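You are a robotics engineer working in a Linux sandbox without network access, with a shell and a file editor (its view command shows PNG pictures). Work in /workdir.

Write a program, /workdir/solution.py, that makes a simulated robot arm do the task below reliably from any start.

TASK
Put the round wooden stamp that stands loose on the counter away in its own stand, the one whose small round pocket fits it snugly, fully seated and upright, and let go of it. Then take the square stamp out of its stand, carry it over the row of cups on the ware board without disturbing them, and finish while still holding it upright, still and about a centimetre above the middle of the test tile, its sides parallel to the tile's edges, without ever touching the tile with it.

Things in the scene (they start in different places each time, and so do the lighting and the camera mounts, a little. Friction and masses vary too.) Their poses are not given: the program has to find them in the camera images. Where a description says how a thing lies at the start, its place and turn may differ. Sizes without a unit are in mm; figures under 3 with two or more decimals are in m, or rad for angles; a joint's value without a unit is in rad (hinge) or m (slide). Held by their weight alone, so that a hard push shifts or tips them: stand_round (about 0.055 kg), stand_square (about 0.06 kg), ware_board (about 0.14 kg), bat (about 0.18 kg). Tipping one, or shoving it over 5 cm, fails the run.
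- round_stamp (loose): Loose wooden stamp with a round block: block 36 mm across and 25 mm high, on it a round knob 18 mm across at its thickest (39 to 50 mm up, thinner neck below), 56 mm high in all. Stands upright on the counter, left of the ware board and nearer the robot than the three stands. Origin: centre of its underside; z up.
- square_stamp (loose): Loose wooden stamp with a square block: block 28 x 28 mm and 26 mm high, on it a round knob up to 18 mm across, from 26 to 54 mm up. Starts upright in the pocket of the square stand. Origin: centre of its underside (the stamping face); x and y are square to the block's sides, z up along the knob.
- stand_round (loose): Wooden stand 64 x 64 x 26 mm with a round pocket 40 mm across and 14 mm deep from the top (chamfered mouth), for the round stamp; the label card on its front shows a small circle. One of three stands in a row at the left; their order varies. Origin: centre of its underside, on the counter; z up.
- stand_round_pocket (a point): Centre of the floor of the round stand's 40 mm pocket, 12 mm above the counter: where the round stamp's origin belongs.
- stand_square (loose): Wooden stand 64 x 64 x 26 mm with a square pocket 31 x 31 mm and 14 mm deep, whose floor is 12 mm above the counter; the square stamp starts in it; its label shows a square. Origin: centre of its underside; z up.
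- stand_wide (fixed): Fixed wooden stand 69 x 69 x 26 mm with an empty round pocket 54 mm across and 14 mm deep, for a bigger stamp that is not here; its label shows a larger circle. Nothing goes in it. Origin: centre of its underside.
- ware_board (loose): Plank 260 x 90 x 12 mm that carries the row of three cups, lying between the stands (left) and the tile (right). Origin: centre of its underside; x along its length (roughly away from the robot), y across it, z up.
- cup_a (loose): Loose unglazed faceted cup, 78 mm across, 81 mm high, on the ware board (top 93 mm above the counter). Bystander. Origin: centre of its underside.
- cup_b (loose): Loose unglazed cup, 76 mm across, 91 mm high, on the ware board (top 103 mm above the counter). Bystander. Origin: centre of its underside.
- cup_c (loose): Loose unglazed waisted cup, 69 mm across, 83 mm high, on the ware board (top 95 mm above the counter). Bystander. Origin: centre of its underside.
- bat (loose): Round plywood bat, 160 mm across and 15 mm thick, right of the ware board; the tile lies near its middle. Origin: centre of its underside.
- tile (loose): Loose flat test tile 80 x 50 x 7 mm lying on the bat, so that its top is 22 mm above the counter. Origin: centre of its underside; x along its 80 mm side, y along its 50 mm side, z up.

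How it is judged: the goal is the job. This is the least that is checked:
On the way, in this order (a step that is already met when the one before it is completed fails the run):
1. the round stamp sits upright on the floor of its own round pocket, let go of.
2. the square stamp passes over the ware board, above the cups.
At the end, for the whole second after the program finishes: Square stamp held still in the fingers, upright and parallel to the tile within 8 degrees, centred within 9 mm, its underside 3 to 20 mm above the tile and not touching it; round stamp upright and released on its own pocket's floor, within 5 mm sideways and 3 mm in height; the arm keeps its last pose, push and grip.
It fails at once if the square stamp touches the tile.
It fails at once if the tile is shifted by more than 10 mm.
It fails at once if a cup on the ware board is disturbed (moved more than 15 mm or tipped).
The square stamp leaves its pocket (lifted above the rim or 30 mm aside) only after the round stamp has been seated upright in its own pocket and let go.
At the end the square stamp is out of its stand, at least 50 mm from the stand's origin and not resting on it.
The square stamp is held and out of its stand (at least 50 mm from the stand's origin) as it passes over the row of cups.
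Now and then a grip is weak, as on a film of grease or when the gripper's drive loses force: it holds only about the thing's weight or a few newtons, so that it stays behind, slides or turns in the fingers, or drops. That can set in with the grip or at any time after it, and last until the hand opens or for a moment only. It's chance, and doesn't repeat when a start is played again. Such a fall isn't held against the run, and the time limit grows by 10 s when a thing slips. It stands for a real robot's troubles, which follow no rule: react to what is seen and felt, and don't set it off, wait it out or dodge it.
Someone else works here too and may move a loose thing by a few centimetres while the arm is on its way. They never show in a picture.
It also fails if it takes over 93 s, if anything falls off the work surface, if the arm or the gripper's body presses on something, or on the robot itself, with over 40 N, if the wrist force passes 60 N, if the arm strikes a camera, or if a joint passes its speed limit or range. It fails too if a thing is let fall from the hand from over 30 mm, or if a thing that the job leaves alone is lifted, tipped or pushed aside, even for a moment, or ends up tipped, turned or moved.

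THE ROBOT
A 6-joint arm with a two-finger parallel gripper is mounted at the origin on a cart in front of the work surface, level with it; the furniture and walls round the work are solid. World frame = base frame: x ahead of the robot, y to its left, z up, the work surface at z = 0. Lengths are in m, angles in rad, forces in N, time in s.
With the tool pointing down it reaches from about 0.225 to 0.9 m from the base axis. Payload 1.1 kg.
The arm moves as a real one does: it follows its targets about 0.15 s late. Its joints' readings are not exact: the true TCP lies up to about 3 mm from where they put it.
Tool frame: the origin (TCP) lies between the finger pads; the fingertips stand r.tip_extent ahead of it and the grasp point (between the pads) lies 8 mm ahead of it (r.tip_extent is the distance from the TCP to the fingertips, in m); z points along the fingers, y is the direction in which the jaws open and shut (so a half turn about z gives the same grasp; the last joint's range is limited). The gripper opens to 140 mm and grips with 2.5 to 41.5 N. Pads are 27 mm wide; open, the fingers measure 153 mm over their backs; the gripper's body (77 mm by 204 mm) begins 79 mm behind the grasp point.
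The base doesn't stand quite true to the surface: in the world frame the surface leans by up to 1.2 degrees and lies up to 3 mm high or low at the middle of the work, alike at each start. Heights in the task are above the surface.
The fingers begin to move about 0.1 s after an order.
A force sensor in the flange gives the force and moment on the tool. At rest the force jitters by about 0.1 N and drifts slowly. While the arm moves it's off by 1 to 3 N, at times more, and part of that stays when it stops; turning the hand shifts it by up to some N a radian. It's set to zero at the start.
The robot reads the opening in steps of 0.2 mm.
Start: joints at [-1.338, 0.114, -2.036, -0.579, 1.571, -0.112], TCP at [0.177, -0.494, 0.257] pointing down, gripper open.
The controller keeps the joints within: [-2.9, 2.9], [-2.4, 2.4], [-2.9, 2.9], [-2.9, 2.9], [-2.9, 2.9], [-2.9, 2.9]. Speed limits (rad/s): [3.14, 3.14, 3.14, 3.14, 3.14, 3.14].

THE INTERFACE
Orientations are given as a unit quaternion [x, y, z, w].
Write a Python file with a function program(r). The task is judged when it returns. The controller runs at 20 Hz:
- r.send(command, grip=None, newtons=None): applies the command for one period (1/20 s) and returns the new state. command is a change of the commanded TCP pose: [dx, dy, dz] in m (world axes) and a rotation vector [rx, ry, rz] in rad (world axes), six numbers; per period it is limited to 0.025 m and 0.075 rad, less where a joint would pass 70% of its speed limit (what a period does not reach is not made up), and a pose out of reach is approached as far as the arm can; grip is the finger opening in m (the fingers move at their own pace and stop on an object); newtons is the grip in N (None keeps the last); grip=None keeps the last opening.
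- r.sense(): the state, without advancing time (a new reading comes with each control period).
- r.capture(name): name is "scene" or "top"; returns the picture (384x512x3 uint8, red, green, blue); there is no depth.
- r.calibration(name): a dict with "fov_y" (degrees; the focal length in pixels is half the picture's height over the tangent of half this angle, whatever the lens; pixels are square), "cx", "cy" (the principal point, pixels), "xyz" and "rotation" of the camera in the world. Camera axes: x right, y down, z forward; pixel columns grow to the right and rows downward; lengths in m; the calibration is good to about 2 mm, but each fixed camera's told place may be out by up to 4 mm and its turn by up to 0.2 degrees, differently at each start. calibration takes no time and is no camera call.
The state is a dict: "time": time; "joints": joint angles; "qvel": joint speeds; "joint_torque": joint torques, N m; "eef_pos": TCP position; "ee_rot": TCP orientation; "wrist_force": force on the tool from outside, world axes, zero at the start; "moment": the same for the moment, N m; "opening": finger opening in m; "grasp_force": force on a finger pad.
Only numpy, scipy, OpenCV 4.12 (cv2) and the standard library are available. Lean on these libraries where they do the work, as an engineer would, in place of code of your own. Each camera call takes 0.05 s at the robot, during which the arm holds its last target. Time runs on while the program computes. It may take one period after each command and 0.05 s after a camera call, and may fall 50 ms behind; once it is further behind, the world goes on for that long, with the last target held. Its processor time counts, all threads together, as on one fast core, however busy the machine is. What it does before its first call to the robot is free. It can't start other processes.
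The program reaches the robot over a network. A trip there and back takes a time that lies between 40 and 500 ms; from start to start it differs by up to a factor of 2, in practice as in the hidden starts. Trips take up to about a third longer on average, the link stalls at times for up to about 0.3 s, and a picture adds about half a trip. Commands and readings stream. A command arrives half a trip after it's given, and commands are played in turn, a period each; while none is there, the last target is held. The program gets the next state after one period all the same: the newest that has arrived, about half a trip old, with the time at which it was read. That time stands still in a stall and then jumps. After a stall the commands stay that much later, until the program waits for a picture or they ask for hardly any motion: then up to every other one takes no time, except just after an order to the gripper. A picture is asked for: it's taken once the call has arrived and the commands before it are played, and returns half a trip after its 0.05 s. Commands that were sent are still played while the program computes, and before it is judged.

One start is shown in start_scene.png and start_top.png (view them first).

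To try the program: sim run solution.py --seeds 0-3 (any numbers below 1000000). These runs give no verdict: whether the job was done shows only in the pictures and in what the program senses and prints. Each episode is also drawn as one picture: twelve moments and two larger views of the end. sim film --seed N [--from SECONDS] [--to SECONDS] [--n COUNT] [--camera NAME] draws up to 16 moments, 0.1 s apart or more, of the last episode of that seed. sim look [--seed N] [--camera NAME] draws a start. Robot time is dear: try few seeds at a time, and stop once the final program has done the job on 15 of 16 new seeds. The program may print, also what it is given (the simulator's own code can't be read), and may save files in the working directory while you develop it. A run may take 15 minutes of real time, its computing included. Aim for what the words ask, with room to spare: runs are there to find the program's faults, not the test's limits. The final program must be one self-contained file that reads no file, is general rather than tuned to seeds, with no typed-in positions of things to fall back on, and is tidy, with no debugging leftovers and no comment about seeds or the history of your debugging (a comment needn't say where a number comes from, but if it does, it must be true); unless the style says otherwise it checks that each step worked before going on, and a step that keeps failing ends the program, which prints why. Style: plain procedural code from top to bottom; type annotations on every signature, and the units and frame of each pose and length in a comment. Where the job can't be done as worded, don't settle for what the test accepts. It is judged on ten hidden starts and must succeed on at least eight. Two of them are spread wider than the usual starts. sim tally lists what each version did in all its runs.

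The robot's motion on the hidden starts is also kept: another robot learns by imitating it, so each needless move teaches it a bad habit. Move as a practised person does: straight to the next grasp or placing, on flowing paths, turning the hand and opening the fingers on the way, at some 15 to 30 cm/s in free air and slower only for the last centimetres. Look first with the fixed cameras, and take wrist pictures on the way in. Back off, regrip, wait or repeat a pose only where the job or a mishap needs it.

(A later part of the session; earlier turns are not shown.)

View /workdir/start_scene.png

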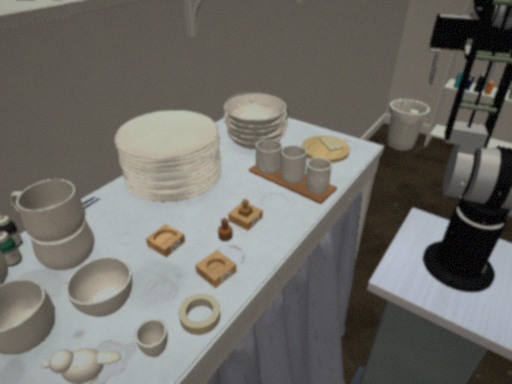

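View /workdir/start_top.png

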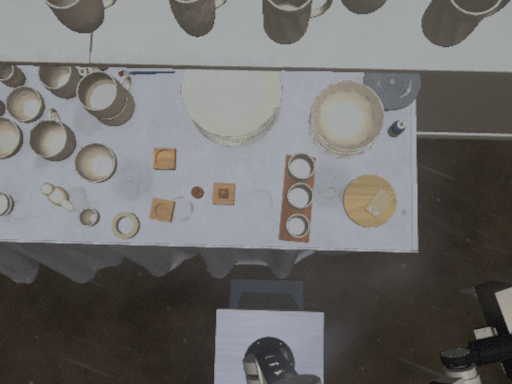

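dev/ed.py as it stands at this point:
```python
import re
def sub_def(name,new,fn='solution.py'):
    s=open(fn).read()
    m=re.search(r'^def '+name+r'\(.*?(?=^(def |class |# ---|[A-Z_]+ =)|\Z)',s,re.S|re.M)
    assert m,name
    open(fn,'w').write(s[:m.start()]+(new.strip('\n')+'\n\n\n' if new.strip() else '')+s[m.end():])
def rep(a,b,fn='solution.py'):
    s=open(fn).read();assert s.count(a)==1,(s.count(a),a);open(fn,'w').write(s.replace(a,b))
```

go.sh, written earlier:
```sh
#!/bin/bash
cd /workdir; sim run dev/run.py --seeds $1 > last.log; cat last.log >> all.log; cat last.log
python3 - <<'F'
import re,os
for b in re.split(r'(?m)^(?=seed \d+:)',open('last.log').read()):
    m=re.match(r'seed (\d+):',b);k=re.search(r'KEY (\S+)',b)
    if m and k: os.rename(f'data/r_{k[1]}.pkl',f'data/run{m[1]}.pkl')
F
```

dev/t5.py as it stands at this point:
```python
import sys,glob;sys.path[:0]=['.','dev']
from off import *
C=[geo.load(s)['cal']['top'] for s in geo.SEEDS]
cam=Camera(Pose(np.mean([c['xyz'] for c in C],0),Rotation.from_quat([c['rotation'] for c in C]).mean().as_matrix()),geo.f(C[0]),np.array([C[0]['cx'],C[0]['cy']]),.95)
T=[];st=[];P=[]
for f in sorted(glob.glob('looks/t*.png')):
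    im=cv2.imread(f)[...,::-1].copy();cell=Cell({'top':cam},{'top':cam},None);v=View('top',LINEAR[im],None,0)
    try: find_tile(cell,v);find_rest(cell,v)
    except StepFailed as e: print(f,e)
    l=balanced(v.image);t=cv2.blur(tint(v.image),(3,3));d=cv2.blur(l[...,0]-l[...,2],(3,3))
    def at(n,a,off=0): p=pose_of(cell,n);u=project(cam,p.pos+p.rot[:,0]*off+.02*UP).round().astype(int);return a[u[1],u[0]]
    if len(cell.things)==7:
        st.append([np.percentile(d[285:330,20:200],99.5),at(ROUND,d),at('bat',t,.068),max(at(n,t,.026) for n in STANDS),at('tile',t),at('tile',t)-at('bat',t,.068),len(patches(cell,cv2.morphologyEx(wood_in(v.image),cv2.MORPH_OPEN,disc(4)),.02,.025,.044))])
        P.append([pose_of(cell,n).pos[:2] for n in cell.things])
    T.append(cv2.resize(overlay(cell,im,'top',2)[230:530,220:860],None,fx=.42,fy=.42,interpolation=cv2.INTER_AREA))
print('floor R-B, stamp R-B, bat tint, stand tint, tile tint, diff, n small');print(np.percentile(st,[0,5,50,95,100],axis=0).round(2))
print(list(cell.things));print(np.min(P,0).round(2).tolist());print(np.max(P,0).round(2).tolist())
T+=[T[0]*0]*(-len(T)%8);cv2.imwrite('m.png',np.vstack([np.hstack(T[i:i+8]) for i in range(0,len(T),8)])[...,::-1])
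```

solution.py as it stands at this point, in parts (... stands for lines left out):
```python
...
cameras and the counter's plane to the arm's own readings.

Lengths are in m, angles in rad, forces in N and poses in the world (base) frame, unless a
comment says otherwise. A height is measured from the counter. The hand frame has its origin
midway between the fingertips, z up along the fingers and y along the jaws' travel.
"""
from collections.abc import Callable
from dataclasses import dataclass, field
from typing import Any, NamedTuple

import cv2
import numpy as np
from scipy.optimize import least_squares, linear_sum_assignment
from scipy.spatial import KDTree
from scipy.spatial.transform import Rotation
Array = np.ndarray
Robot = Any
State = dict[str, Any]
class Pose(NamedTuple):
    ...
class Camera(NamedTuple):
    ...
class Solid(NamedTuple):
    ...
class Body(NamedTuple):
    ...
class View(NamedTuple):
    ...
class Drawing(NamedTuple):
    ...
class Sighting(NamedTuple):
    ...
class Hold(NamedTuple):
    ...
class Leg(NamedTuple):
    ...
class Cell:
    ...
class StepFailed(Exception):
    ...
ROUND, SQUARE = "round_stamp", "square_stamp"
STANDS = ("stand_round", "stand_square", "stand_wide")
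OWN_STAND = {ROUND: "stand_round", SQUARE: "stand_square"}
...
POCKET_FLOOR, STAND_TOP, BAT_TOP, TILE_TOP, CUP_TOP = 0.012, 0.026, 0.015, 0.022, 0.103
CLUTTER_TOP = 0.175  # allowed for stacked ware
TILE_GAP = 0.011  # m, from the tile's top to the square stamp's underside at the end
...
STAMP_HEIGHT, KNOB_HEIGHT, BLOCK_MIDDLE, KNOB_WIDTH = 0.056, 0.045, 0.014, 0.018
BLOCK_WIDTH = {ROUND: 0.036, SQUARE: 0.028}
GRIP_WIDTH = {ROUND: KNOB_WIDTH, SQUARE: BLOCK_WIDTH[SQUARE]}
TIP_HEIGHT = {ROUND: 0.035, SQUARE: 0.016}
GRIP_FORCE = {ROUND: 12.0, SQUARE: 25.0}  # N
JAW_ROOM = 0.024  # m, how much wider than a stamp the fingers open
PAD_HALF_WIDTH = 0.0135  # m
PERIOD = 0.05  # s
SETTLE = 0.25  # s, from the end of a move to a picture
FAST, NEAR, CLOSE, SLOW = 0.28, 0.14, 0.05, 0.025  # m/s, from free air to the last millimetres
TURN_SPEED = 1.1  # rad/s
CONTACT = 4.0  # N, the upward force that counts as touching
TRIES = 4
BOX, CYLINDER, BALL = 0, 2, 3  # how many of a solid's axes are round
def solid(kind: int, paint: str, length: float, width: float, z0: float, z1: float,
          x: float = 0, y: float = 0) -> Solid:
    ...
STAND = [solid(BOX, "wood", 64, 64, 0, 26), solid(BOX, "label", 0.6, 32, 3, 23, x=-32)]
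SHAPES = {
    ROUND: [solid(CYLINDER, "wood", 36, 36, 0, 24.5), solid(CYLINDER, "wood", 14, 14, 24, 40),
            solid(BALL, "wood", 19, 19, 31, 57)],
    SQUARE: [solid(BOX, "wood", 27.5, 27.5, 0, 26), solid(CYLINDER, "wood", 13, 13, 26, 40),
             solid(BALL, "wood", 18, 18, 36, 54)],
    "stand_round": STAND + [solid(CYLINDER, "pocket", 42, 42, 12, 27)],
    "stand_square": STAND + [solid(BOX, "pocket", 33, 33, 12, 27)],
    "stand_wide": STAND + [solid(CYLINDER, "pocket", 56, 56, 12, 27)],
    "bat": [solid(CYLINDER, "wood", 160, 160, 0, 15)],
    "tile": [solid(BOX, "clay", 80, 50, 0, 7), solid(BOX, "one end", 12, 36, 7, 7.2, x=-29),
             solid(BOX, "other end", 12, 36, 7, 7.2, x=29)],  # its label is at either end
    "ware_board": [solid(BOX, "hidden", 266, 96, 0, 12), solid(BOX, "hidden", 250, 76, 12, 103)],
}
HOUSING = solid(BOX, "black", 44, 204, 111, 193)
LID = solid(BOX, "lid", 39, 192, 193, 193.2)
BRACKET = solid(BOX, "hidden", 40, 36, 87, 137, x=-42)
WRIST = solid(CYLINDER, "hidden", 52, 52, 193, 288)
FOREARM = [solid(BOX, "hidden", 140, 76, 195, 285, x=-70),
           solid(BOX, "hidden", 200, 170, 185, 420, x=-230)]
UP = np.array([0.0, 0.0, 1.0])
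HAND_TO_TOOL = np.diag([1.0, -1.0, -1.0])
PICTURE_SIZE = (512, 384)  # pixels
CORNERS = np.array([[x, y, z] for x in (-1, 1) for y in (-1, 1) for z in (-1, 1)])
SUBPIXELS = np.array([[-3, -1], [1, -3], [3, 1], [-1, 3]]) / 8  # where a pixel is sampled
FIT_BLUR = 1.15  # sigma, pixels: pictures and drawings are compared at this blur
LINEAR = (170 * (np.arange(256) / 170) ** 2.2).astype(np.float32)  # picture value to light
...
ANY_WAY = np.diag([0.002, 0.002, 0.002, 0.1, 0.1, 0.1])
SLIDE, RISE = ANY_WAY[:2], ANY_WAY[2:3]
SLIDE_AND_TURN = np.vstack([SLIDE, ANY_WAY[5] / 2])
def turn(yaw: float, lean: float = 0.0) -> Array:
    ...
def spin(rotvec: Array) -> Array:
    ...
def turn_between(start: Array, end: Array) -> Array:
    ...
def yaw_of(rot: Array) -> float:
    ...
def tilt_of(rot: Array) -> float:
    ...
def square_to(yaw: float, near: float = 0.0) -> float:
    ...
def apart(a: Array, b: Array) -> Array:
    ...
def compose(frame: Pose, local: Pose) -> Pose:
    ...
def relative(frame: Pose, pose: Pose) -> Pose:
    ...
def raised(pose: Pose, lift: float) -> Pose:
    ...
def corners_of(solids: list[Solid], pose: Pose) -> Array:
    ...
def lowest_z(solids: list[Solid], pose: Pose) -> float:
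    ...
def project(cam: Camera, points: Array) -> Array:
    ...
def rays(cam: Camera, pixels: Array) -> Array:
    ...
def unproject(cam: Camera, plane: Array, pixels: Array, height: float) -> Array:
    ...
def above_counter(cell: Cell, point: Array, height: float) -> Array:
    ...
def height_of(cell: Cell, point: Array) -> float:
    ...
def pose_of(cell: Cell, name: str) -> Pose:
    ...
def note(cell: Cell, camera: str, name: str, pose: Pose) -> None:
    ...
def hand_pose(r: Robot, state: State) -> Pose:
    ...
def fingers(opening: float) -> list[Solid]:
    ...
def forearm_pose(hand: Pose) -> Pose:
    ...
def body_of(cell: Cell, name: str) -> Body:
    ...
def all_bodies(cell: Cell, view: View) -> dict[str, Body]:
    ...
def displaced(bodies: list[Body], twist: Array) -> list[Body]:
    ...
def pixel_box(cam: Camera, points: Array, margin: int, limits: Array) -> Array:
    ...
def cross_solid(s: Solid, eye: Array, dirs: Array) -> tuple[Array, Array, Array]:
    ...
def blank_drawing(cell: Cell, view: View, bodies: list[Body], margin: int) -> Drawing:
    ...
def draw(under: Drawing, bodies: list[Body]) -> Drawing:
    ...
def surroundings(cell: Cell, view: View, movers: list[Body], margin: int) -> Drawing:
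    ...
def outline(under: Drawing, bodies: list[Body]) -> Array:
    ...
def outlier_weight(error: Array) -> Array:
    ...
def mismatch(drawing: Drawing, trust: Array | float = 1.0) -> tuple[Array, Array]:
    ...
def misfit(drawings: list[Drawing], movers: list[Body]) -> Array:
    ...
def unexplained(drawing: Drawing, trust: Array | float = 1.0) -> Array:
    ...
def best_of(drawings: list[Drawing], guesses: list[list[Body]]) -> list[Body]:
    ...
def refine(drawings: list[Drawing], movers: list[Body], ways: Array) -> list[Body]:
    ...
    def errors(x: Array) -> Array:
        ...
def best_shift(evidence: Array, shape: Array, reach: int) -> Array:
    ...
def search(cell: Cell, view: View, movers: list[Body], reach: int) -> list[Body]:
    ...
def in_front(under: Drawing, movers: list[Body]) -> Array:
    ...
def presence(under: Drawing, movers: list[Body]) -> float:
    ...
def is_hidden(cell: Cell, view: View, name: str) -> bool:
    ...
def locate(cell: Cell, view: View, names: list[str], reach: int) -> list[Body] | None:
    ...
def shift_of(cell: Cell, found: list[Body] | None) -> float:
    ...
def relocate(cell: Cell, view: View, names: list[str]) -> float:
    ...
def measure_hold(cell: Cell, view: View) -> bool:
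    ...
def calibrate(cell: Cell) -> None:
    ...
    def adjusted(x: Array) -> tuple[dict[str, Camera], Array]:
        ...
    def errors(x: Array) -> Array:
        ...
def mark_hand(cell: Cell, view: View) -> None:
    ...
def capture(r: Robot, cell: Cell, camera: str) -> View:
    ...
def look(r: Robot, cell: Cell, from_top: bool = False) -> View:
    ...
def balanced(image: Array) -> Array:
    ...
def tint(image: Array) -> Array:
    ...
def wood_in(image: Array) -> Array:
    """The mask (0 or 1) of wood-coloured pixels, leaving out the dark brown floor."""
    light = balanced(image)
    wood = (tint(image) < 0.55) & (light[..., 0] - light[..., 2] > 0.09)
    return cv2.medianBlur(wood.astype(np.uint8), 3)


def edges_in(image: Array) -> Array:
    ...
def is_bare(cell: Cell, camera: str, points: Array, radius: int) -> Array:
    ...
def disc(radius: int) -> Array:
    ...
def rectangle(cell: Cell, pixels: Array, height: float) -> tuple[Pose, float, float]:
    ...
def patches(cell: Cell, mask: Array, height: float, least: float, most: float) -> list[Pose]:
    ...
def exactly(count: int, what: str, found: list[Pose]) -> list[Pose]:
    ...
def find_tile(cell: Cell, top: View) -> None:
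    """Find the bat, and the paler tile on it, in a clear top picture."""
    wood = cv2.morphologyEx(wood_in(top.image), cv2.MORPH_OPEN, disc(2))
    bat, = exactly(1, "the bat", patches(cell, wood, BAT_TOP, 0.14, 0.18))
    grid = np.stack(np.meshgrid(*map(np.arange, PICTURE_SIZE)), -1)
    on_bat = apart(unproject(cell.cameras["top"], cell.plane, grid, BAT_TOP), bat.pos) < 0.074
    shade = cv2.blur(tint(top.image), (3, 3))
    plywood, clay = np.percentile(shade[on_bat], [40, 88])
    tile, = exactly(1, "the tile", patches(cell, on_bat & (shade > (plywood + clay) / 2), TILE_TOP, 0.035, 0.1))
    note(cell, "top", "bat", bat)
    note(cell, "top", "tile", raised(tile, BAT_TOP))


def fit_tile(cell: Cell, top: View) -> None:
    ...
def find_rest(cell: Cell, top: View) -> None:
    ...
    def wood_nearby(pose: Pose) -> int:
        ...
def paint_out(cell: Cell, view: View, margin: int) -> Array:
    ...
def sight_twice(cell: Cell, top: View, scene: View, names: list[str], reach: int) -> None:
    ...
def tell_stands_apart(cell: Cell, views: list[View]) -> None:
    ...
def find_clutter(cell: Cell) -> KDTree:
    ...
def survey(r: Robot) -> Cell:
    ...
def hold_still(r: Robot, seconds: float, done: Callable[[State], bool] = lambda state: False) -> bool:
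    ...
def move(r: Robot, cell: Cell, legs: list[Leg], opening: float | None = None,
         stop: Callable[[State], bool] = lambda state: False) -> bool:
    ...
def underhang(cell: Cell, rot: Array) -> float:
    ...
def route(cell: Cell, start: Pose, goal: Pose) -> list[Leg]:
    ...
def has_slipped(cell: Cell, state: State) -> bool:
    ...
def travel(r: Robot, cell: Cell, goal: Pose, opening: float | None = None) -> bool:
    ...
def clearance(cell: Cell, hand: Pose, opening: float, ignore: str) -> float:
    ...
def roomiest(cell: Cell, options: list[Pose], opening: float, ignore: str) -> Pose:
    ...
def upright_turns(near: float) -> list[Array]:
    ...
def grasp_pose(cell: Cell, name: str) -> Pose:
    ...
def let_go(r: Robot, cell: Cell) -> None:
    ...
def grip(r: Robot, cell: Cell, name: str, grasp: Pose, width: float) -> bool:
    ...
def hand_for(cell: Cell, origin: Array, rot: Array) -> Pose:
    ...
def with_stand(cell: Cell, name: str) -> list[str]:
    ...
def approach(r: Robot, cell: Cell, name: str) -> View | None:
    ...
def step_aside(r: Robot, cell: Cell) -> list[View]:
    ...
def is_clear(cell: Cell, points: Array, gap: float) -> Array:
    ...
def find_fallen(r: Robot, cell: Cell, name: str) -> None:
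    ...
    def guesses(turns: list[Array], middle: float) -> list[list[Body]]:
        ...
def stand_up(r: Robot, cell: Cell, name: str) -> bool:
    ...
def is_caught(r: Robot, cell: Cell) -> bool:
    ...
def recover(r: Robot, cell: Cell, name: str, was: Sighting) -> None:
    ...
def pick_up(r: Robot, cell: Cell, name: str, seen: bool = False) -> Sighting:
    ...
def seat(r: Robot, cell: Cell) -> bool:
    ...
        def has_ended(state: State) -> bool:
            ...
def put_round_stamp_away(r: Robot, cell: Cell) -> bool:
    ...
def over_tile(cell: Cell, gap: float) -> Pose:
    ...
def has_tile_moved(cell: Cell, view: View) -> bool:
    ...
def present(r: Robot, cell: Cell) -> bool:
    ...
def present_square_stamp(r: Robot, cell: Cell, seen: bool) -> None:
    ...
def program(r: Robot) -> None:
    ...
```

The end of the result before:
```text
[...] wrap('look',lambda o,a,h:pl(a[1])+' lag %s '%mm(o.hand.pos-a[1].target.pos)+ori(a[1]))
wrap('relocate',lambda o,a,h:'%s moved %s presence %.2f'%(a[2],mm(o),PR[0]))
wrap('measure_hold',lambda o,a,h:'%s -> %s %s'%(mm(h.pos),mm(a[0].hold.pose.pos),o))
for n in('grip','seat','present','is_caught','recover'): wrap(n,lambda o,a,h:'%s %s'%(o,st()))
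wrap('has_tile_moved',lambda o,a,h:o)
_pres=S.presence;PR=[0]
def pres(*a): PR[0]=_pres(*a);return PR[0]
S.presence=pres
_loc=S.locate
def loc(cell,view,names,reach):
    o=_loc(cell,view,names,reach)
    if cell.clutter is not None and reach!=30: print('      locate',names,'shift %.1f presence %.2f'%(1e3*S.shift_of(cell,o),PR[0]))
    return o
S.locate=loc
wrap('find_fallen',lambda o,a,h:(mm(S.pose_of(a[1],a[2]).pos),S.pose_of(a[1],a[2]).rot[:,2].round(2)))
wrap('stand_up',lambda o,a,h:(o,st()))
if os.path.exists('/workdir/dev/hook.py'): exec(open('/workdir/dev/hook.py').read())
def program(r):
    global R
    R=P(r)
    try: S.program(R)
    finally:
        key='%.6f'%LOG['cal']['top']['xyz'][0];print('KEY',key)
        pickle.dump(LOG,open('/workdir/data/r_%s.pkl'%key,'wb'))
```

```bash
cd /workdir && sed -n 1192,1260p solution.py; rm dev/hook.py; cat dev/off.py; wc solution.py; sim tally | tail -30
```

```text
def present(r: Robot, cell: Cell) -> bool:
    """Carry the held square stamp over the cups to just above the tile; False if it slips."""
    if not travel(r, cell, over_tile(cell, 0.024)):
        return False
    view = look(r, cell, from_top=True)
    if has_tile_moved(cell, view):
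        top, _ = step_aside(r, cell)
        find_tile(cell, top)
        fit_tile(cell, top)
        if not travel(r, cell, over_tile(cell, 0.024)):
            return False
        view = look(r, cell)
    measure_hold(cell, view)
    for _ in range(TRIES):
        if not move(r, cell, [Leg(over_tile(cell, TILE_GAP), CLOSE)], stop=lambda s: has_slipped(cell, s)):
            return False
        view = look(r, cell)
        if has_slipped(cell, r.sense()):
            return False
        if not measure_hold(cell, view):
            return True
    raise StepFailed("the square stamp keeps sliding in the fingers")


def present_square_stamp(r: Robot, cell: Cell, seen: bool) -> None:
    """Take the square stamp and hold it over the tile; seen says the hand is over it already."""
    for _ in range(TRIES):
        was = pick_up(r, cell, SQUARE, seen)
        if present(r, cell) or (is_caught(r, cell) and present(r, cell)):
            return
        recover(r, cell, SQUARE, was)
        seen = False
    raise StepFailed("the square stamp keeps slipping out of the fingers")


def program(r: Robot) -> None:
    """Do the job, or print why it could not be done."""
    try:
        cell = survey(r)
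        seen = put_round_stamp_away(r, cell)
        present_square_stamp(r, cell, seen)
        print("Done: the round stamp is seated and the square stamp is held over the tile.")
    except StepFailed as failure:
        print(f"Stopped: {failure}.")
"""offline survey on saved first pictures"""
import sys,time;sys.path[:0]=['.','dev']
import solution as S, geo, numpy as np, cv2, pickle
from solution import *
PR=[];_p=S.presence
def pres(*a): PR.append(_p(*a));return PR[-1]
S.presence=pres
_f=S.fit_tile
def ft(c,t):
    a=pose_of(c,'tile');_f(c,t);b=pose_of(c,'tile');print('   tile fit-seg',((b.pos-a.pos)*1e3).round(1),round(np.degrees(yaw_of(b.rot@a.rot.T)),1))
S.fit_tile=ft
class Fake:
    tip_extent=.019
    def __init__(s,d): s.d=d
    def calibration(s,n): return s.d['cal'][n]
    def capture(s,n): return s.d[n][0]
    def sense(s): return {'eef_pos':np.array([.177,-.494,.257]),'ee_rot':[.818,-.575,0,0],'opening':.14}
def overlay(cell,im,n,z=3,crop=None):
    o=cv2.resize(im,None,fx=z,fy=z,interpolation=cv2.INTER_CUBIC);cam=cell.cameras[n]
    for k in cell.things:
        p=pose_of(cell,k);s=SHAPES[k][0]
        if s.kind: a=np.linspace(0,6.28,30);pts=np.c_[np.cos(a),np.sin(a),a*0+1]*s.half+s.centre
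        else: pts=np.array([[1,1,1],[1,-1,1],[-1,-1,1],[-1,1,1]])*s.half+s.centre
        uv=(project(cam,pts@p.rot.T+p.pos)+.5)*z-.5
        cv2.polylines(o,[(uv*16).astype(np.int32)],True,{'stand_round':(255,0,0),'stand_square':(0,255,0)}.get(k,(0,0,255)),1,cv2.LINE_AA,4)
    return o
if __name__=='__main__':
  T=[];B=[]
  for s in geo.SEEDS:
    d=geo.load(s);t=time.process_time()
    try: cell=survey(Fake(d))
    except StepFailed as e: print(s,e);continue
    res=[project(cell.cameras['scene'],unproject(cell.cameras['top'],cell.plane,a.pixel,a.height))-b for a,b in cell.pairs]
    print(s,'t %.2f'%(time.process_time()-t),'plane@.5,.25 / -.3: %.1f %.1f'%(1e3*cell.plane@[1,.5,.25],1e3*cell.plane@[1,.5,-.3]),'res',np.abs(res).max(1).round(2))
    print('   ',[(round(np.degrees(yaw_of(g.rot))),round(np.degrees(tilt_of(g.rot))),round(1e3*clearance(cell,g,GRIP_WIDTH[n]+JAW_ROOM,n))) for n in(ROUND,SQUARE) for g in[grasp_pose(cell,n)]],np.round(min(PR),2));PR.clear()
    o=overlay(cell,d['top'][0],'top',2)
    for p in project(cell.cameras['top'],np.c_[cell.clutter.data,cell.clutter.data[:,0]*0+.02]): cv2.circle(o,(int(p[0]*2),int(p[1]*2)),0,(255,0,255))
    T.append(cv2.resize(o[150:490,120:780],None,fx=.75,fy=.75,interpolation=cv2.INTER_AREA))
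    B.append(cv2.resize((170*(cell.backdrop['scene']/170)**(1/2.2)).astype(np.uint8)[110:320,90:390],None,fx=1.3,fy=1.3))
  for L,f,c in((T,'m.png',4),(B,'s.png',5)):
    L+=[L[0]*0]*(-len(L)%c);cv2.imwrite(f,np.vstack([np.hstack(L[i:i+c]) for i in range(0,len(L),c)])[...,::-1])
 1235  7642 59855 solution.py
version 1, dev/collect.py: 2 runs, on seeds 0-1; peak wrist force 0 N, highest fall 0 mm, largest shift of a thing to be left alone 0 mm
version 2, dev/collect.py: 20 runs, on seeds 0-19; peak wrist force 0 N, highest fall 0 mm, largest shift of a thing to be left alone 0 mm
version 3, dev/explore.py: 1 runs, on seeds 12; peak wrist force 60 N, highest fall 0 mm, largest shift of a thing to be left alone 0 mm
version 4, dev/explore.py: 1 runs, on seeds 11; peak wrist force 24 N, highest fall 2 mm, largest shift of a thing to be left alone 0 mm
version 5, dev/sp.py: 1 runs, on seeds 0; peak wrist force 0 N, highest fall 0 mm, largest shift of a thing to be left alone 0 mm
version 6, dev/run.py: 13 runs, on seeds 0-10; peak wrist force 18 N, highest fall 0 mm, largest shift of a thing to be left alone 0 mm
version 7, dev/run.py: 13 runs, on seeds 0,4,7,10-16,18-19; peak wrist force 18 N, highest fall 105 mm, largest shift of a thing to be left alone 2 mm
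The program as it stands hasn't run.
```

```bash
cd /workdir && cp solution.py dev/sol_v2.py && python3 - <<'F'
import sys;sys.path.insert(0,'dev')
from ed import *
rep("wood = (tint(image) < 0.55)","wood = (tint(image) < 0.68)")
rep('''    on_bat = apart(unproject(cell.cameras["top"], cell.plane, grid, BAT_TOP), bat.pos) < 0.074
    shade = cv2.blur(tint(top.image), (3, 3))
''','''    radius = apart(unproject(cell.cameras["top"], cell.plane, grid, BAT_TOP), bat.pos)
    on_bat, rim = radius < 0.074, np.abs(radius - 0.067) < 0.007
    shade = cv2.blur(tint(top.image), (3, 3))
    glare = np.linalg.lstsq(np.c_[grid[rim], np.ones(rim.sum())], shade[rim], rcond=None)[0]
    shade = shade - grid @ glare[:2]  # without the lamps' sheen, which fades across the bat
''')
F
python3 dev/t5.py
```

View /workdir/m.png

```text
floor R-B, stamp R-B, bat tint, stand tint, tile tint, diff, n small
[[0.03 0.13 0.33 0.29 0.52 0.11 1.  ]
 [0.03 0.18 0.36 0.29 0.52 0.13 1.  ]
 [0.04 0.28 0.4  0.34 0.55 0.17 3.  ]
 [0.04 0.42 0.45 0.43 0.62 0.2  4.  ]
 [0.05 0.51 0.5  0.52 0.68 0.22 5.  ]]
['bat', 'tile', 'stand_round', 'stand_square', 'stand_wide', 'round_stamp', 'ware_board']
[[0.4, -0.33], [0.39, -0.33], [0.4, 0.06], [0.43, 0.05], [0.52, 0.06], [0.35, -0.08], [0.45, -0.13]]
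[[0.53, -0.1], [0.55, -0.08], [0.58, 0.43], [0.62, 0.43], [0.65, 0.41], [0.58, 0.39], [0.58, 0.07]]
```

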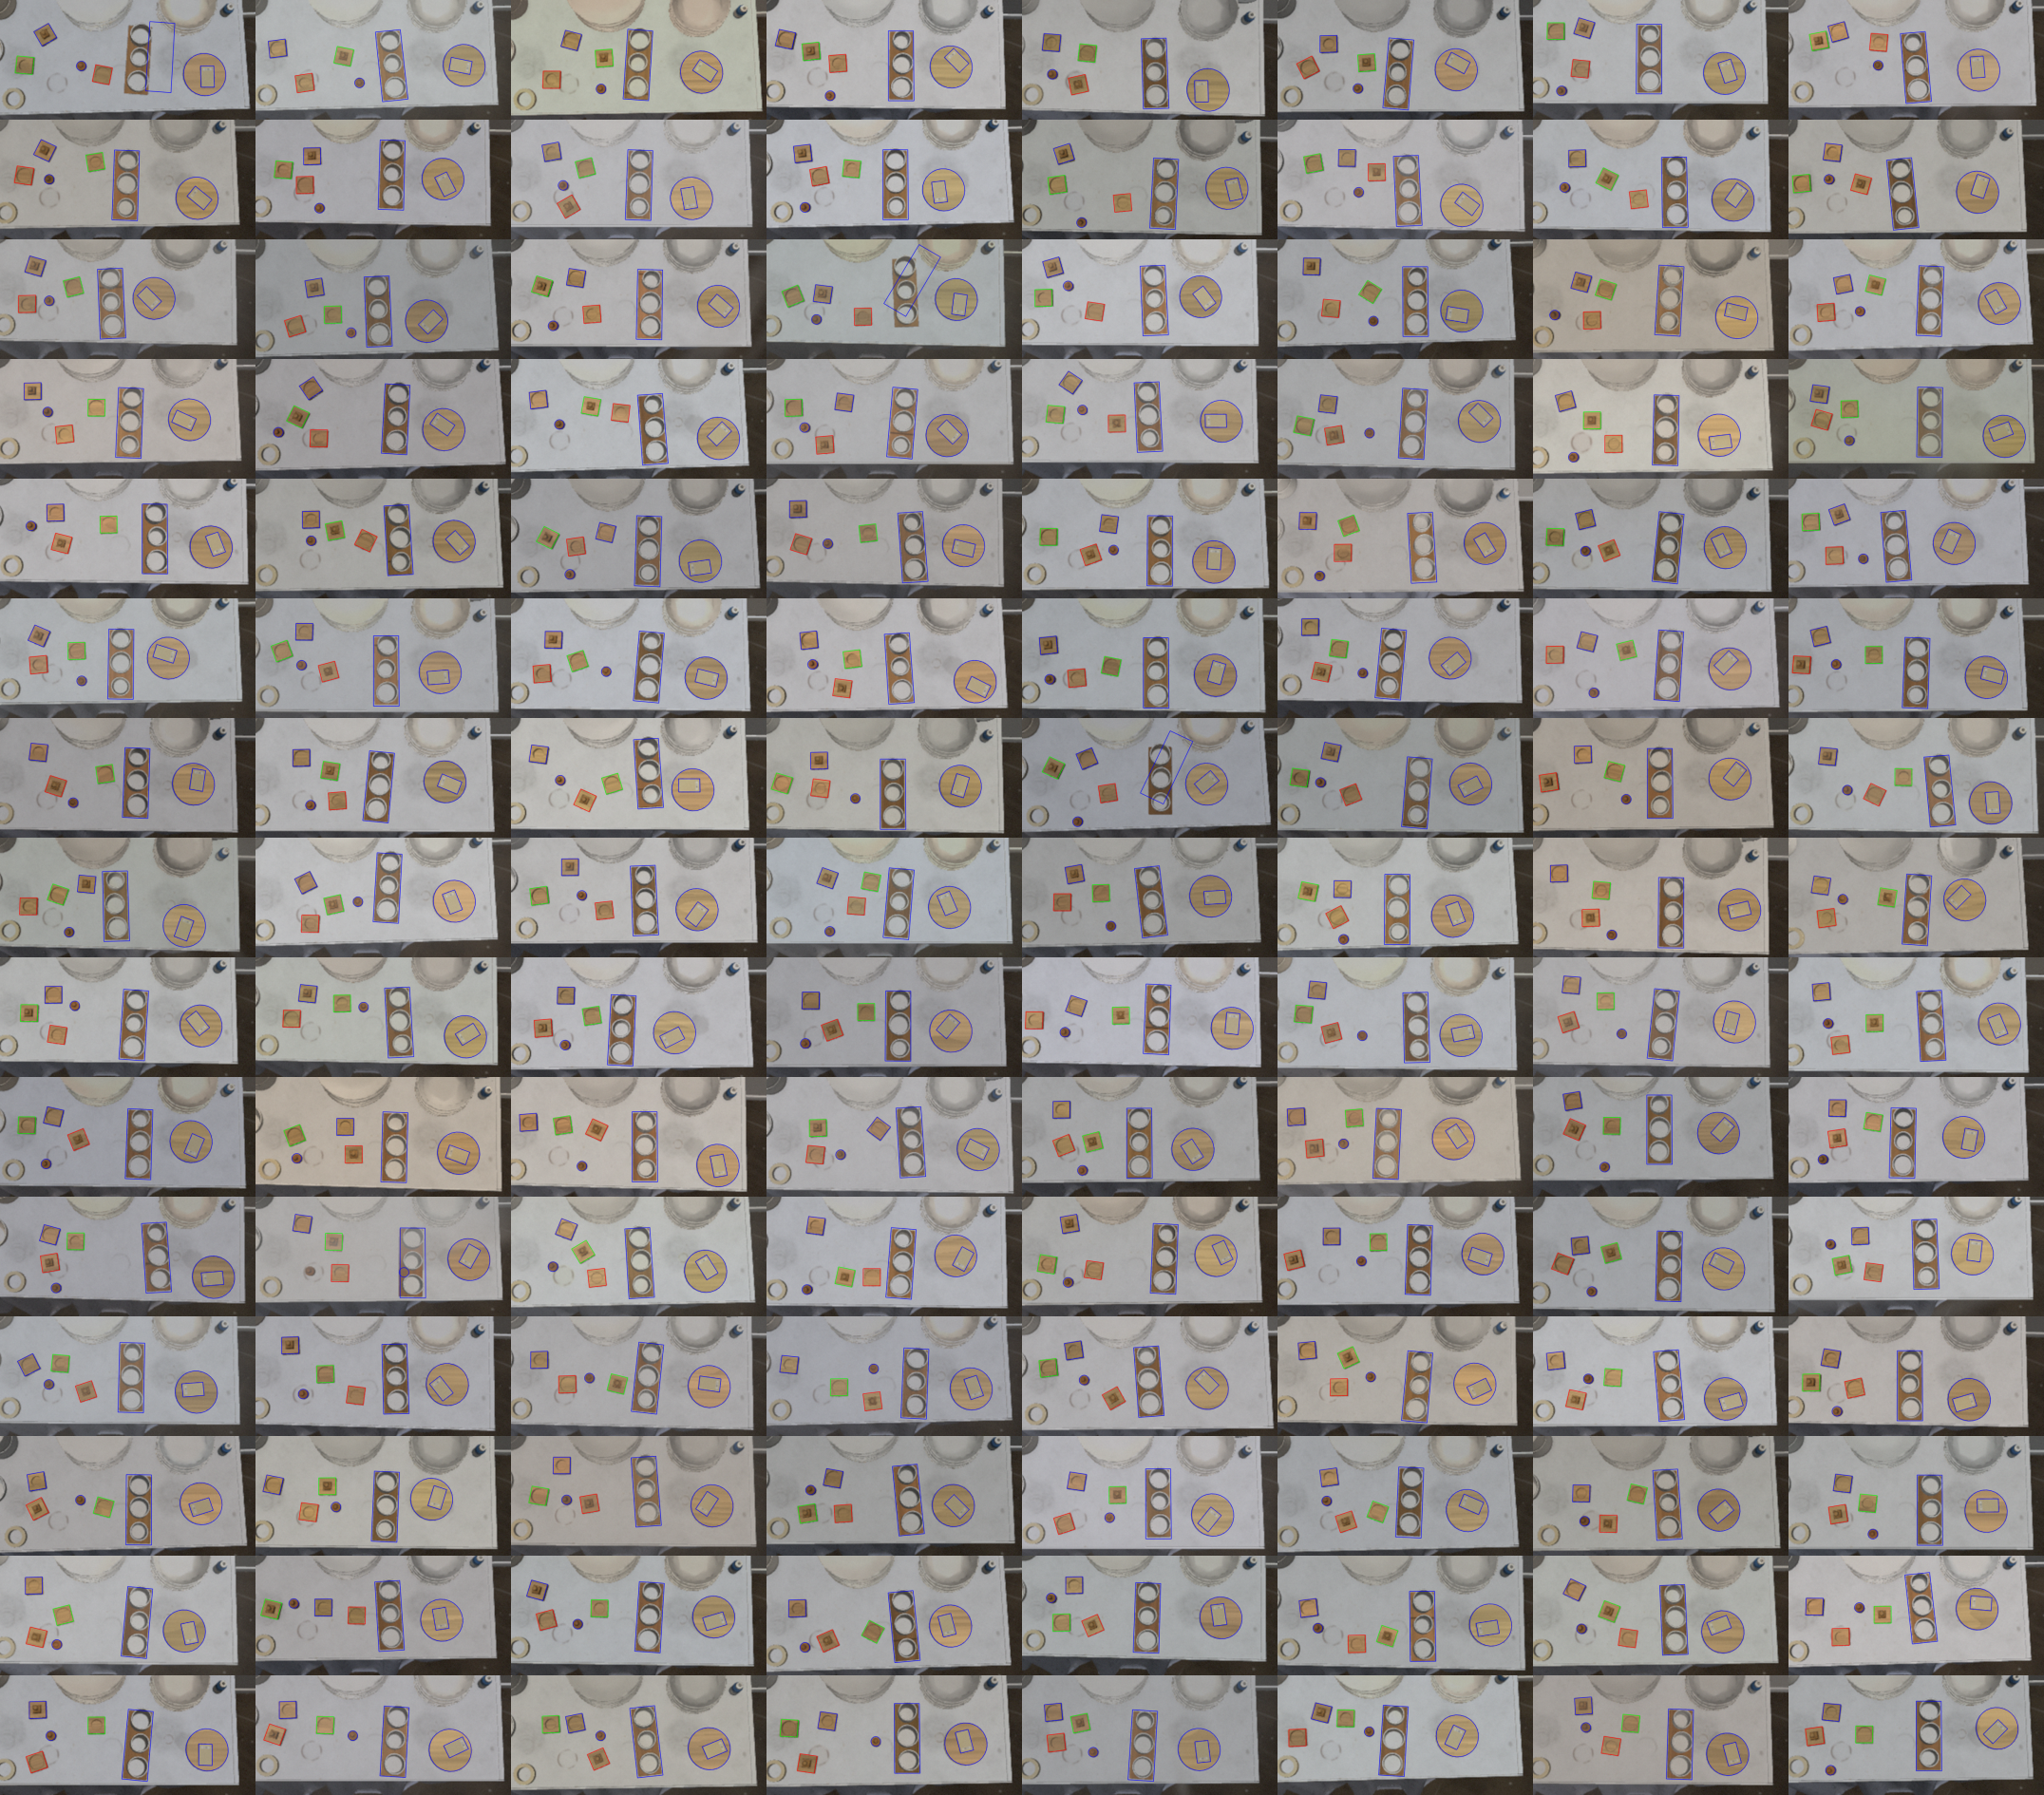

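```bash
cd /workdir && python3 - <<'F'
import sys;sys.path.insert(0,'dev')
from ed import *
sub_def('wood_in','''
def wood_in(image: Array, palest: float) -> Array:
    """The mask (0 or 1) of wood-coloured pixels up to a tint, leaving out the dark brown floor."""
    light = balanced(image)
    wood = (tint(image) < palest) & (light[..., 0] - light[..., 2] > 0.09)
    return cv2.medianBlur(wood.astype(np.uint8), 3)
''')
rep("cv2.morphologyEx(wood_in(top.image), cv2.MORPH_OPEN, disc(2))","cv2.morphologyEx(wood_in(top.image, 0.66), cv2.MORPH_OPEN, disc(2))")
sub_def('find_rest','''
def find_wooden_things(cell: Cell, wood: Array) -> None:
    """Find the stands (not yet told apart), round stamp and ware board in a top-picture mask."""
    thick = cv2.morphologyEx(wood, cv2.MORPH_OPEN, disc(4))
    stands = exactly(3, "the three stands", patches(cell, thick, STAND_TOP, 0.052, 0.078))
    for name, pose in zip(STANDS, stands):
        note(cell, "top", name, Pose(pose.pos, turn(square_to(yaw_of(pose.rot)))))

    pixels = np.argwhere(wood)[:, ::-1]
    points = unproject(cell.cameras["top"], cell.plane, pixels, 0.012)
    bat = pose_of(cell, "bat").pos
    other = (points[:, 1] > bat[1]) & (np.abs(points[:, 0] - bat[0]) < 0.25)
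    other &= apart(points, bat) > 0.09
    for pose in stands:
        other &= np.abs((points - pose.pos) @ pose.rot)[:, :2].max(1) > 0.041

    def wood_nearby(pose: Pose) -> int:
        return int((np.abs(apart(points[other], pose.pos) - 0.033) < 0.008).sum())

    small = sorted(patches(cell, thick, 0.02, 0.025, 0.044), key=wood_nearby)
    stamp, = exactly(1, "the round stamp", small[:1])  # bits of the board come later
    note(cell, "top", ROUND, stamp)

    other &= points[:, 1] < min(pose.pos[1] for pose in stands + [stamp])
    other &= apart(points, stamp.pos) > 0.028
    if other.sum() < 100:
        raise StepFailed("did not find the ware board")
    board, length, width = rectangle(cell, pixels[other], 0.012)
    if abs(length - 0.26) > 0.02 or abs(width - 0.09) > 0.02 or stamp.pos[1] < board.pos[1] + 0.045:
        raise StepFailed("could not make out the ware board and the round stamp")
    note(cell, "top", "ware_board", board)


def find_rest(cell: Cell, top: View) -> None:
    """Find the wooden things left of the bat, allowing for ever more sheen until all are there."""
    for palest in (0.55, 0.6, 0.65, 0.7):
        with suppress(StepFailed):
            return find_wooden_things(cell, wood_in(top.image, palest))
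    find_wooden_things(cell, wood_in(top.image, 0.75))
''')
rep("from dataclasses import","from contextlib import suppress\nfrom dataclasses import")
s=open('dev/t5.py').read()
s=s.replace("wood_in(v.image)","wood_in(v.image,.55)").replace("T=[];st=[]","""_w=S.wood_in
def w(i,p):
    if p not in(.55,.66): print(f,'palest',p)
    return _w(i,p)
S.wood_in=w
_r=S.rectangle;BS=[]
def rc(c,p,h):
    o=_r(c,p,h)
    if h==.012: BS.append(o[1:])
    return o
S.rectangle=rc
T=[];st=[]""")+"\nprint(np.percentile(BS,[0,2,5,50,95,100],axis=0).round(3))\n"
open('dev/t5.py','w').write(s)
F
python3 dev/t5.py
```

View /workdir/m.png

```text
looks/t1031.png palest 0.6
looks/t1031.png palest 0.65
looks/t1081.png palest 0.6
looks/t1081.png palest 0.65
looks/t1081.png palest 0.7
looks/t1081.png palest 0.75
floor R-B, stamp R-B, bat tint, stand tint, tile tint, diff, n small
[[0.03 0.13 0.33 0.29 0.52 0.11 1.  ]
 [0.03 0.17 0.35 0.29 0.52 0.13 1.  ]
 [0.04 0.27 0.39 0.34 0.55 0.17 2.  ]
 [0.04 0.37 0.45 0.43 0.62 0.2  3.  ]
 [0.05 0.51 0.49 0.52 0.68 0.22 3.  ]]
['bat', 'tile', 'stand_round', 'stand_square', 'stand_wide', 'round_stamp', 'ware_board']
[[0.4, -0.33], [0.39, -0.33], [0.4, 0.06], [0.43, 0.04], [0.52, 0.06], [0.35, 0.07], [0.45, -0.11]]
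[[0.53, -0.1], [0.55, -0.08], [0.58, 0.43], [0.62, 0.43], [0.65, 0.41], [0.58, 0.39], [0.55, 0.07]]
[[0.249 0.039]
 [0.25  0.07 ]
 [0.251 0.084]
 [0.255 0.087]
 [0.259 0.089]
 [0.262 0.09 ]]
```

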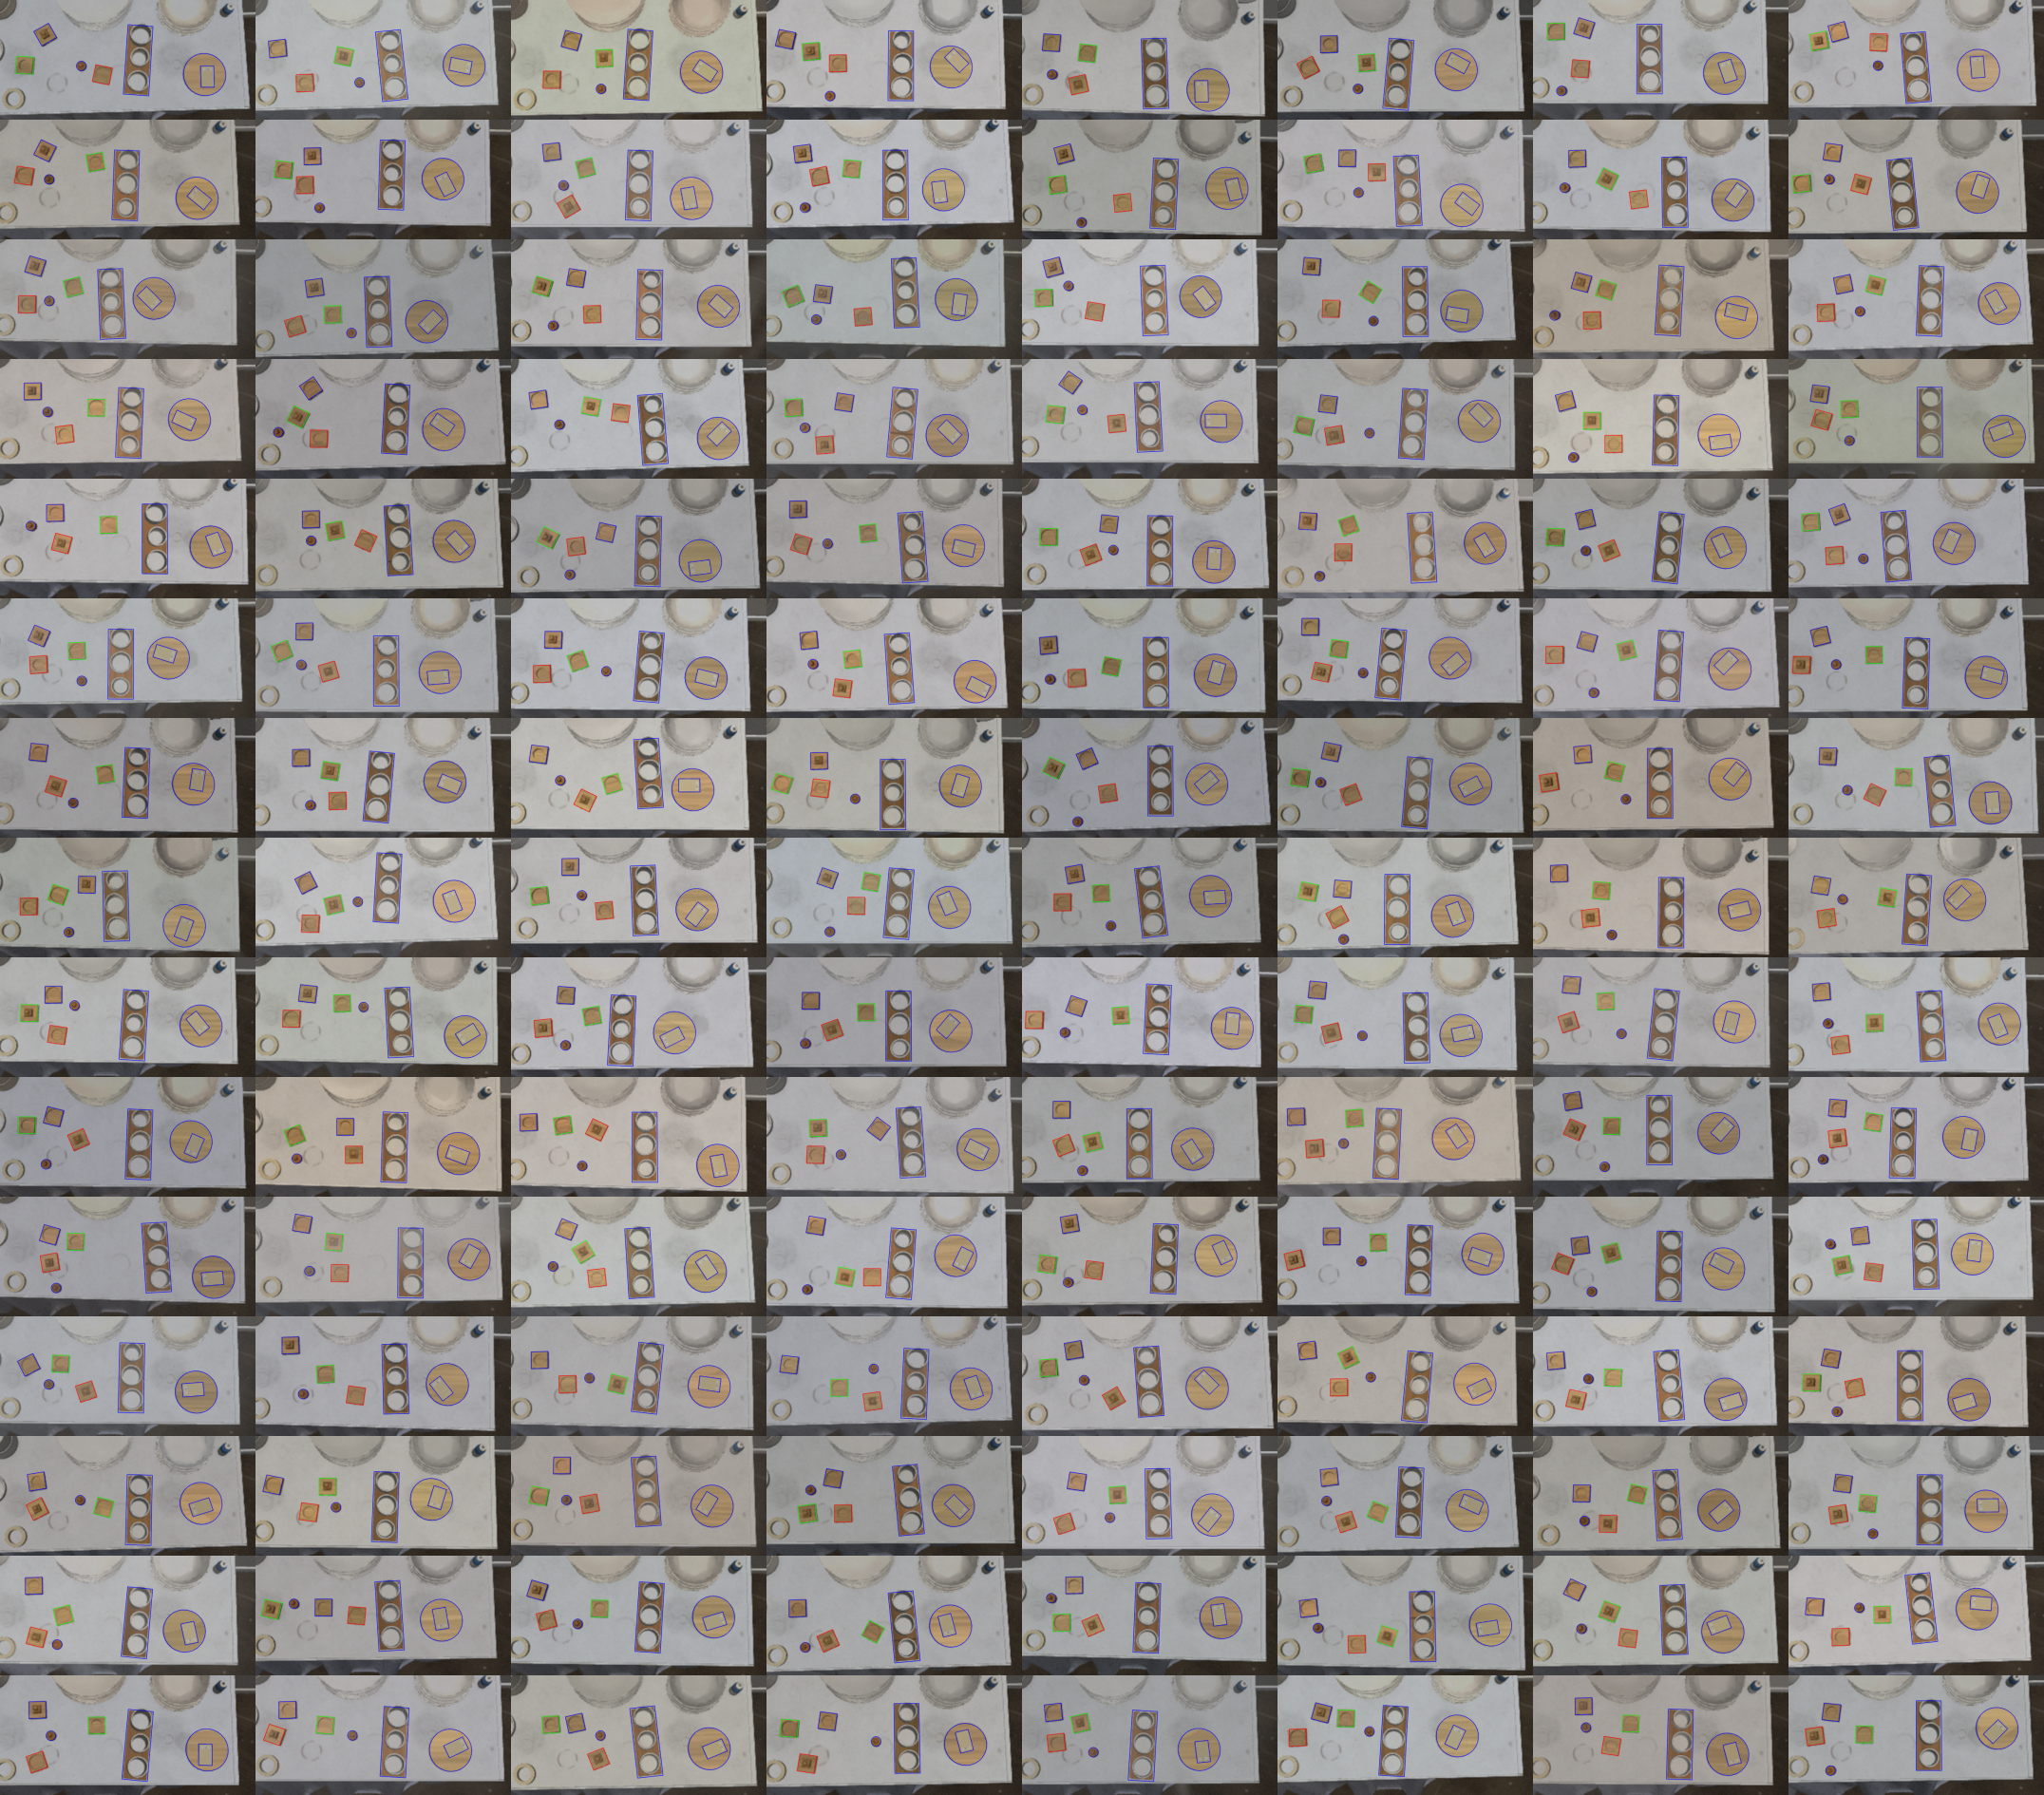

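```bash
cd /workdir && OMP_NUM_THREADS=1 python3 dev/off.py | grep -v "^    \[" | head -50; dev/go.sh 1081; awk 'length>110{print FILENAME": "FNR": "length}' solution.py | wc -l; awk 'length>100' solution.py | wc -l
```

```text
   tile fit-seg [-1.4 -2.2  0. ] -1.0
0 t 1.41 plane@.5,.25 / -.3: -1.9 1.0 res [0.06 0.19 0.12 0.08 0.01]
   tile fit-seg [ 0.9 -1.7  0. ] 0.6
2 t 1.11 plane@.5,.25 / -.3: -3.1 -0.1 res [0.08 0.05 0.06 0.02 0.08]
   tile fit-seg [ 0.1 -1.8  0. ] 1.6
3 t 1.24 plane@.5,.25 / -.3: -2.7 3.6 res [0.06 0.12 0.01 0.07 0.07]
   tile fit-seg [-0.4 -1.8 -0. ] -0.4
4 t 1.48 plane@.5,.25 / -.3: -1.9 4.7 res [0.02 0.08 0.09 0.05 0.13]
   tile fit-seg [1.2 0.6 0. ] -1.6
5 t 1.64 plane@.5,.25 / -.3: -2.3 4.3 res [0.1  0.09 0.05 0.09 0.08]
   tile fit-seg [-0.5 -0.3  0. ] 0.3
6 t 1.40 plane@.5,.25 / -.3: -1.1 2.2 res [0.08 0.12 0.06 0.04 0.05]
   tile fit-seg [ 0.8 -0.3  0. ] 0.4
7 t 1.42 plane@.5,.25 / -.3: -1.8 1.6 res [0.18 0.05 0.05 0.26 0.12]
   tile fit-seg [-0.2 -1.  -0. ] 0.4
8 t 1.70 plane@.5,.25 / -.3: -1.2 3.1 res [0.1  0.02 0.09 0.09 0.15]
   tile fit-seg [ 0.2 -1.3  0. ] 0.8
9 t 1.23 plane@.5,.25 / -.3: -2.8 1.4 res [0.08 0.04 0.01 0.07 0.03]
   tile fit-seg [-0.4  0.8  0. ] -0.9
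10 t 1.09 plane@.5,.25 / -.3: -1.9 2.5 res [0.01 0.04 0.11 0.02 0.07]
   tile fit-seg [-1.1 -0.8  0. ] 0.6
11 t 1.29 plane@.5,.25 / -.3: -2.2 3.0 res [0.02 0.07 0.07 0.07 0.07]
   tile fit-seg [-0.7 -1.9  0. ] -0.3
12 t 1.31 plane@.5,.25 / -.3: -2.0 3.3 res [0.03 0.06 0.07 0.07 0.09]
   tile fit-seg [ 0.9 -1.2  0. ] 1.1
13 t 1.41 plane@.5,.25 / -.3: -2.5 3.1 res [0.12 0.05 0.12 0.17 0.03]
   tile fit-seg [-0.7 -0.6  0. ] -0.7
14 t 1.66 plane@.5,.25 / -.3: -1.1 2.1 res [0.02 0.11 0.08 0.11 0.06]
   tile fit-seg [ 1.3  0.9 -0. ] -0.2
15 t 1.42 plane@.5,.25 / -.3: -2.0 1.6 res [0.18 0.12 0.08 0.03 0.02]
   tile fit-seg [-0.2 -0.7  0. ] -1.6
16 t 1.33 plane@.5,.25 / -.3: -3.3 0.0 res [0.06 0.07 0.16 0.12 0.09]
   tile fit-seg [-1.3 -0.2  0. ] -0.7
17 t 1.47 plane@.5,.25 / -.3: -1.9 3.2 res [0.03 0.17 0.05 0.06 0.15]
   tile fit-seg [ 1.6 -1.2  0. ] -0.9
18 t 1.36 plane@.5,.25 / -.3: -1.4 1.8 res [0.03 0.13 0.11 0.08 0.07]
   tile fit-seg [-0.6  0.2  0. ] -2.3
19 t 1.52 plane@.5,.25 / -.3: -2.6 3.6 res [0.06 0.09 0.14 0.13 0.14]
seed 1081: ran (22.17 s, 0.86 s of it while the program computed)
  peaks (forces smoothed over 0.04 s; joint_speed as a share of its limit): {'wrist_N': 10.25, 'joint_speed': 0.27}
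  printed:
     1.28 survey(1.84) plane L -1.7 R 0.9 bat[ 484 -313] tile[ 498 -315] stand_round[438 178] stand_square[557 200] stand_wide[629 322] round_stamp[447 293] ware_board[475 -91] square_stamp[557 200]
     6.22 look(0.52) plane L 0.6 R 2.9 lag [0.0, -0.2, 0.5] yaw 0 lean 0
     6.22 relocate(0.10) ['round_stamp'] moved 0.8 presence 1.00
     7.57 grip(0.07) True open 17.5 gf 12.0 F [ 0.2  0.  -1.2] tip [449.5, 294.2, 36.5]
     9.47 look(0.24) plane L 0.8 R 3.4 lag [0.0, 0.3, 0.5] yaw 0 lean 0
     9.54 relocate(0.12) ['stand_round'] moved 0.5 presence 1.00
     9.54 measure_hold(0.05) [-0.3, 0.0, -35.9] -> [-0.3, 0.0, -35.9] False
    11.24 seat(0.58) True open 17.5 gf 12.0 F [-0.  -1.5  5.8] tip [441.4, 178.3, 49.2]
    13.51 look(0.25) plane L 0.8 R 3.8 lag [-0.3, -0.2, 0.7] yaw -7 lean 0
    13.53 relocate(0.12) ['stand_square', 'square_stamp'] moved 0.8 presence 1.00
          locate ['round_stamp'] shift 1.2 presence 0.87
    15.07 grip(0.08) True open 26.9 gf 25.0 F [ 0.4 -1.1 -1.1] tip [559.3, 201.2, 29.8]
    19.12 look(0.61) plane L -0.1 R 3.4 lag [0.1, -0.2, 0.5] yaw -30 lean 0
          locate ['bat', 'tile'] shift 1.1 presence 0.91
          locate ['tile'] shift 3.2 presence 0.84
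    19.18 has_tile_moved(0.36) False
    19.18 measure_hold(0.08) [-0.4, 0.0, -17.0] -> [-0.4, 0.0, -17.0] False
    20.68 look(0.25) plane L -0.0 R 3.8 lag [0.1, -0.2, 0.6] yaw -30 lean 0
    20.73 measure_hold(0.06) [-0.4, 0.0, -17.0] -> [-0.4, 0.0, -17.0] False
    20.73 present(1.55) True open 26.9 gf 25.0 F [ 0.1 -0.2 -0.5] tip [501.6, -316.8, 54.1]
    Done: the round stamp is seated and the square stamp is held over the tile.
    KEY 0.367782
seed 1081 drawn, picture: /workdir/pics/film_52_1081.png
1 run
19
68
```

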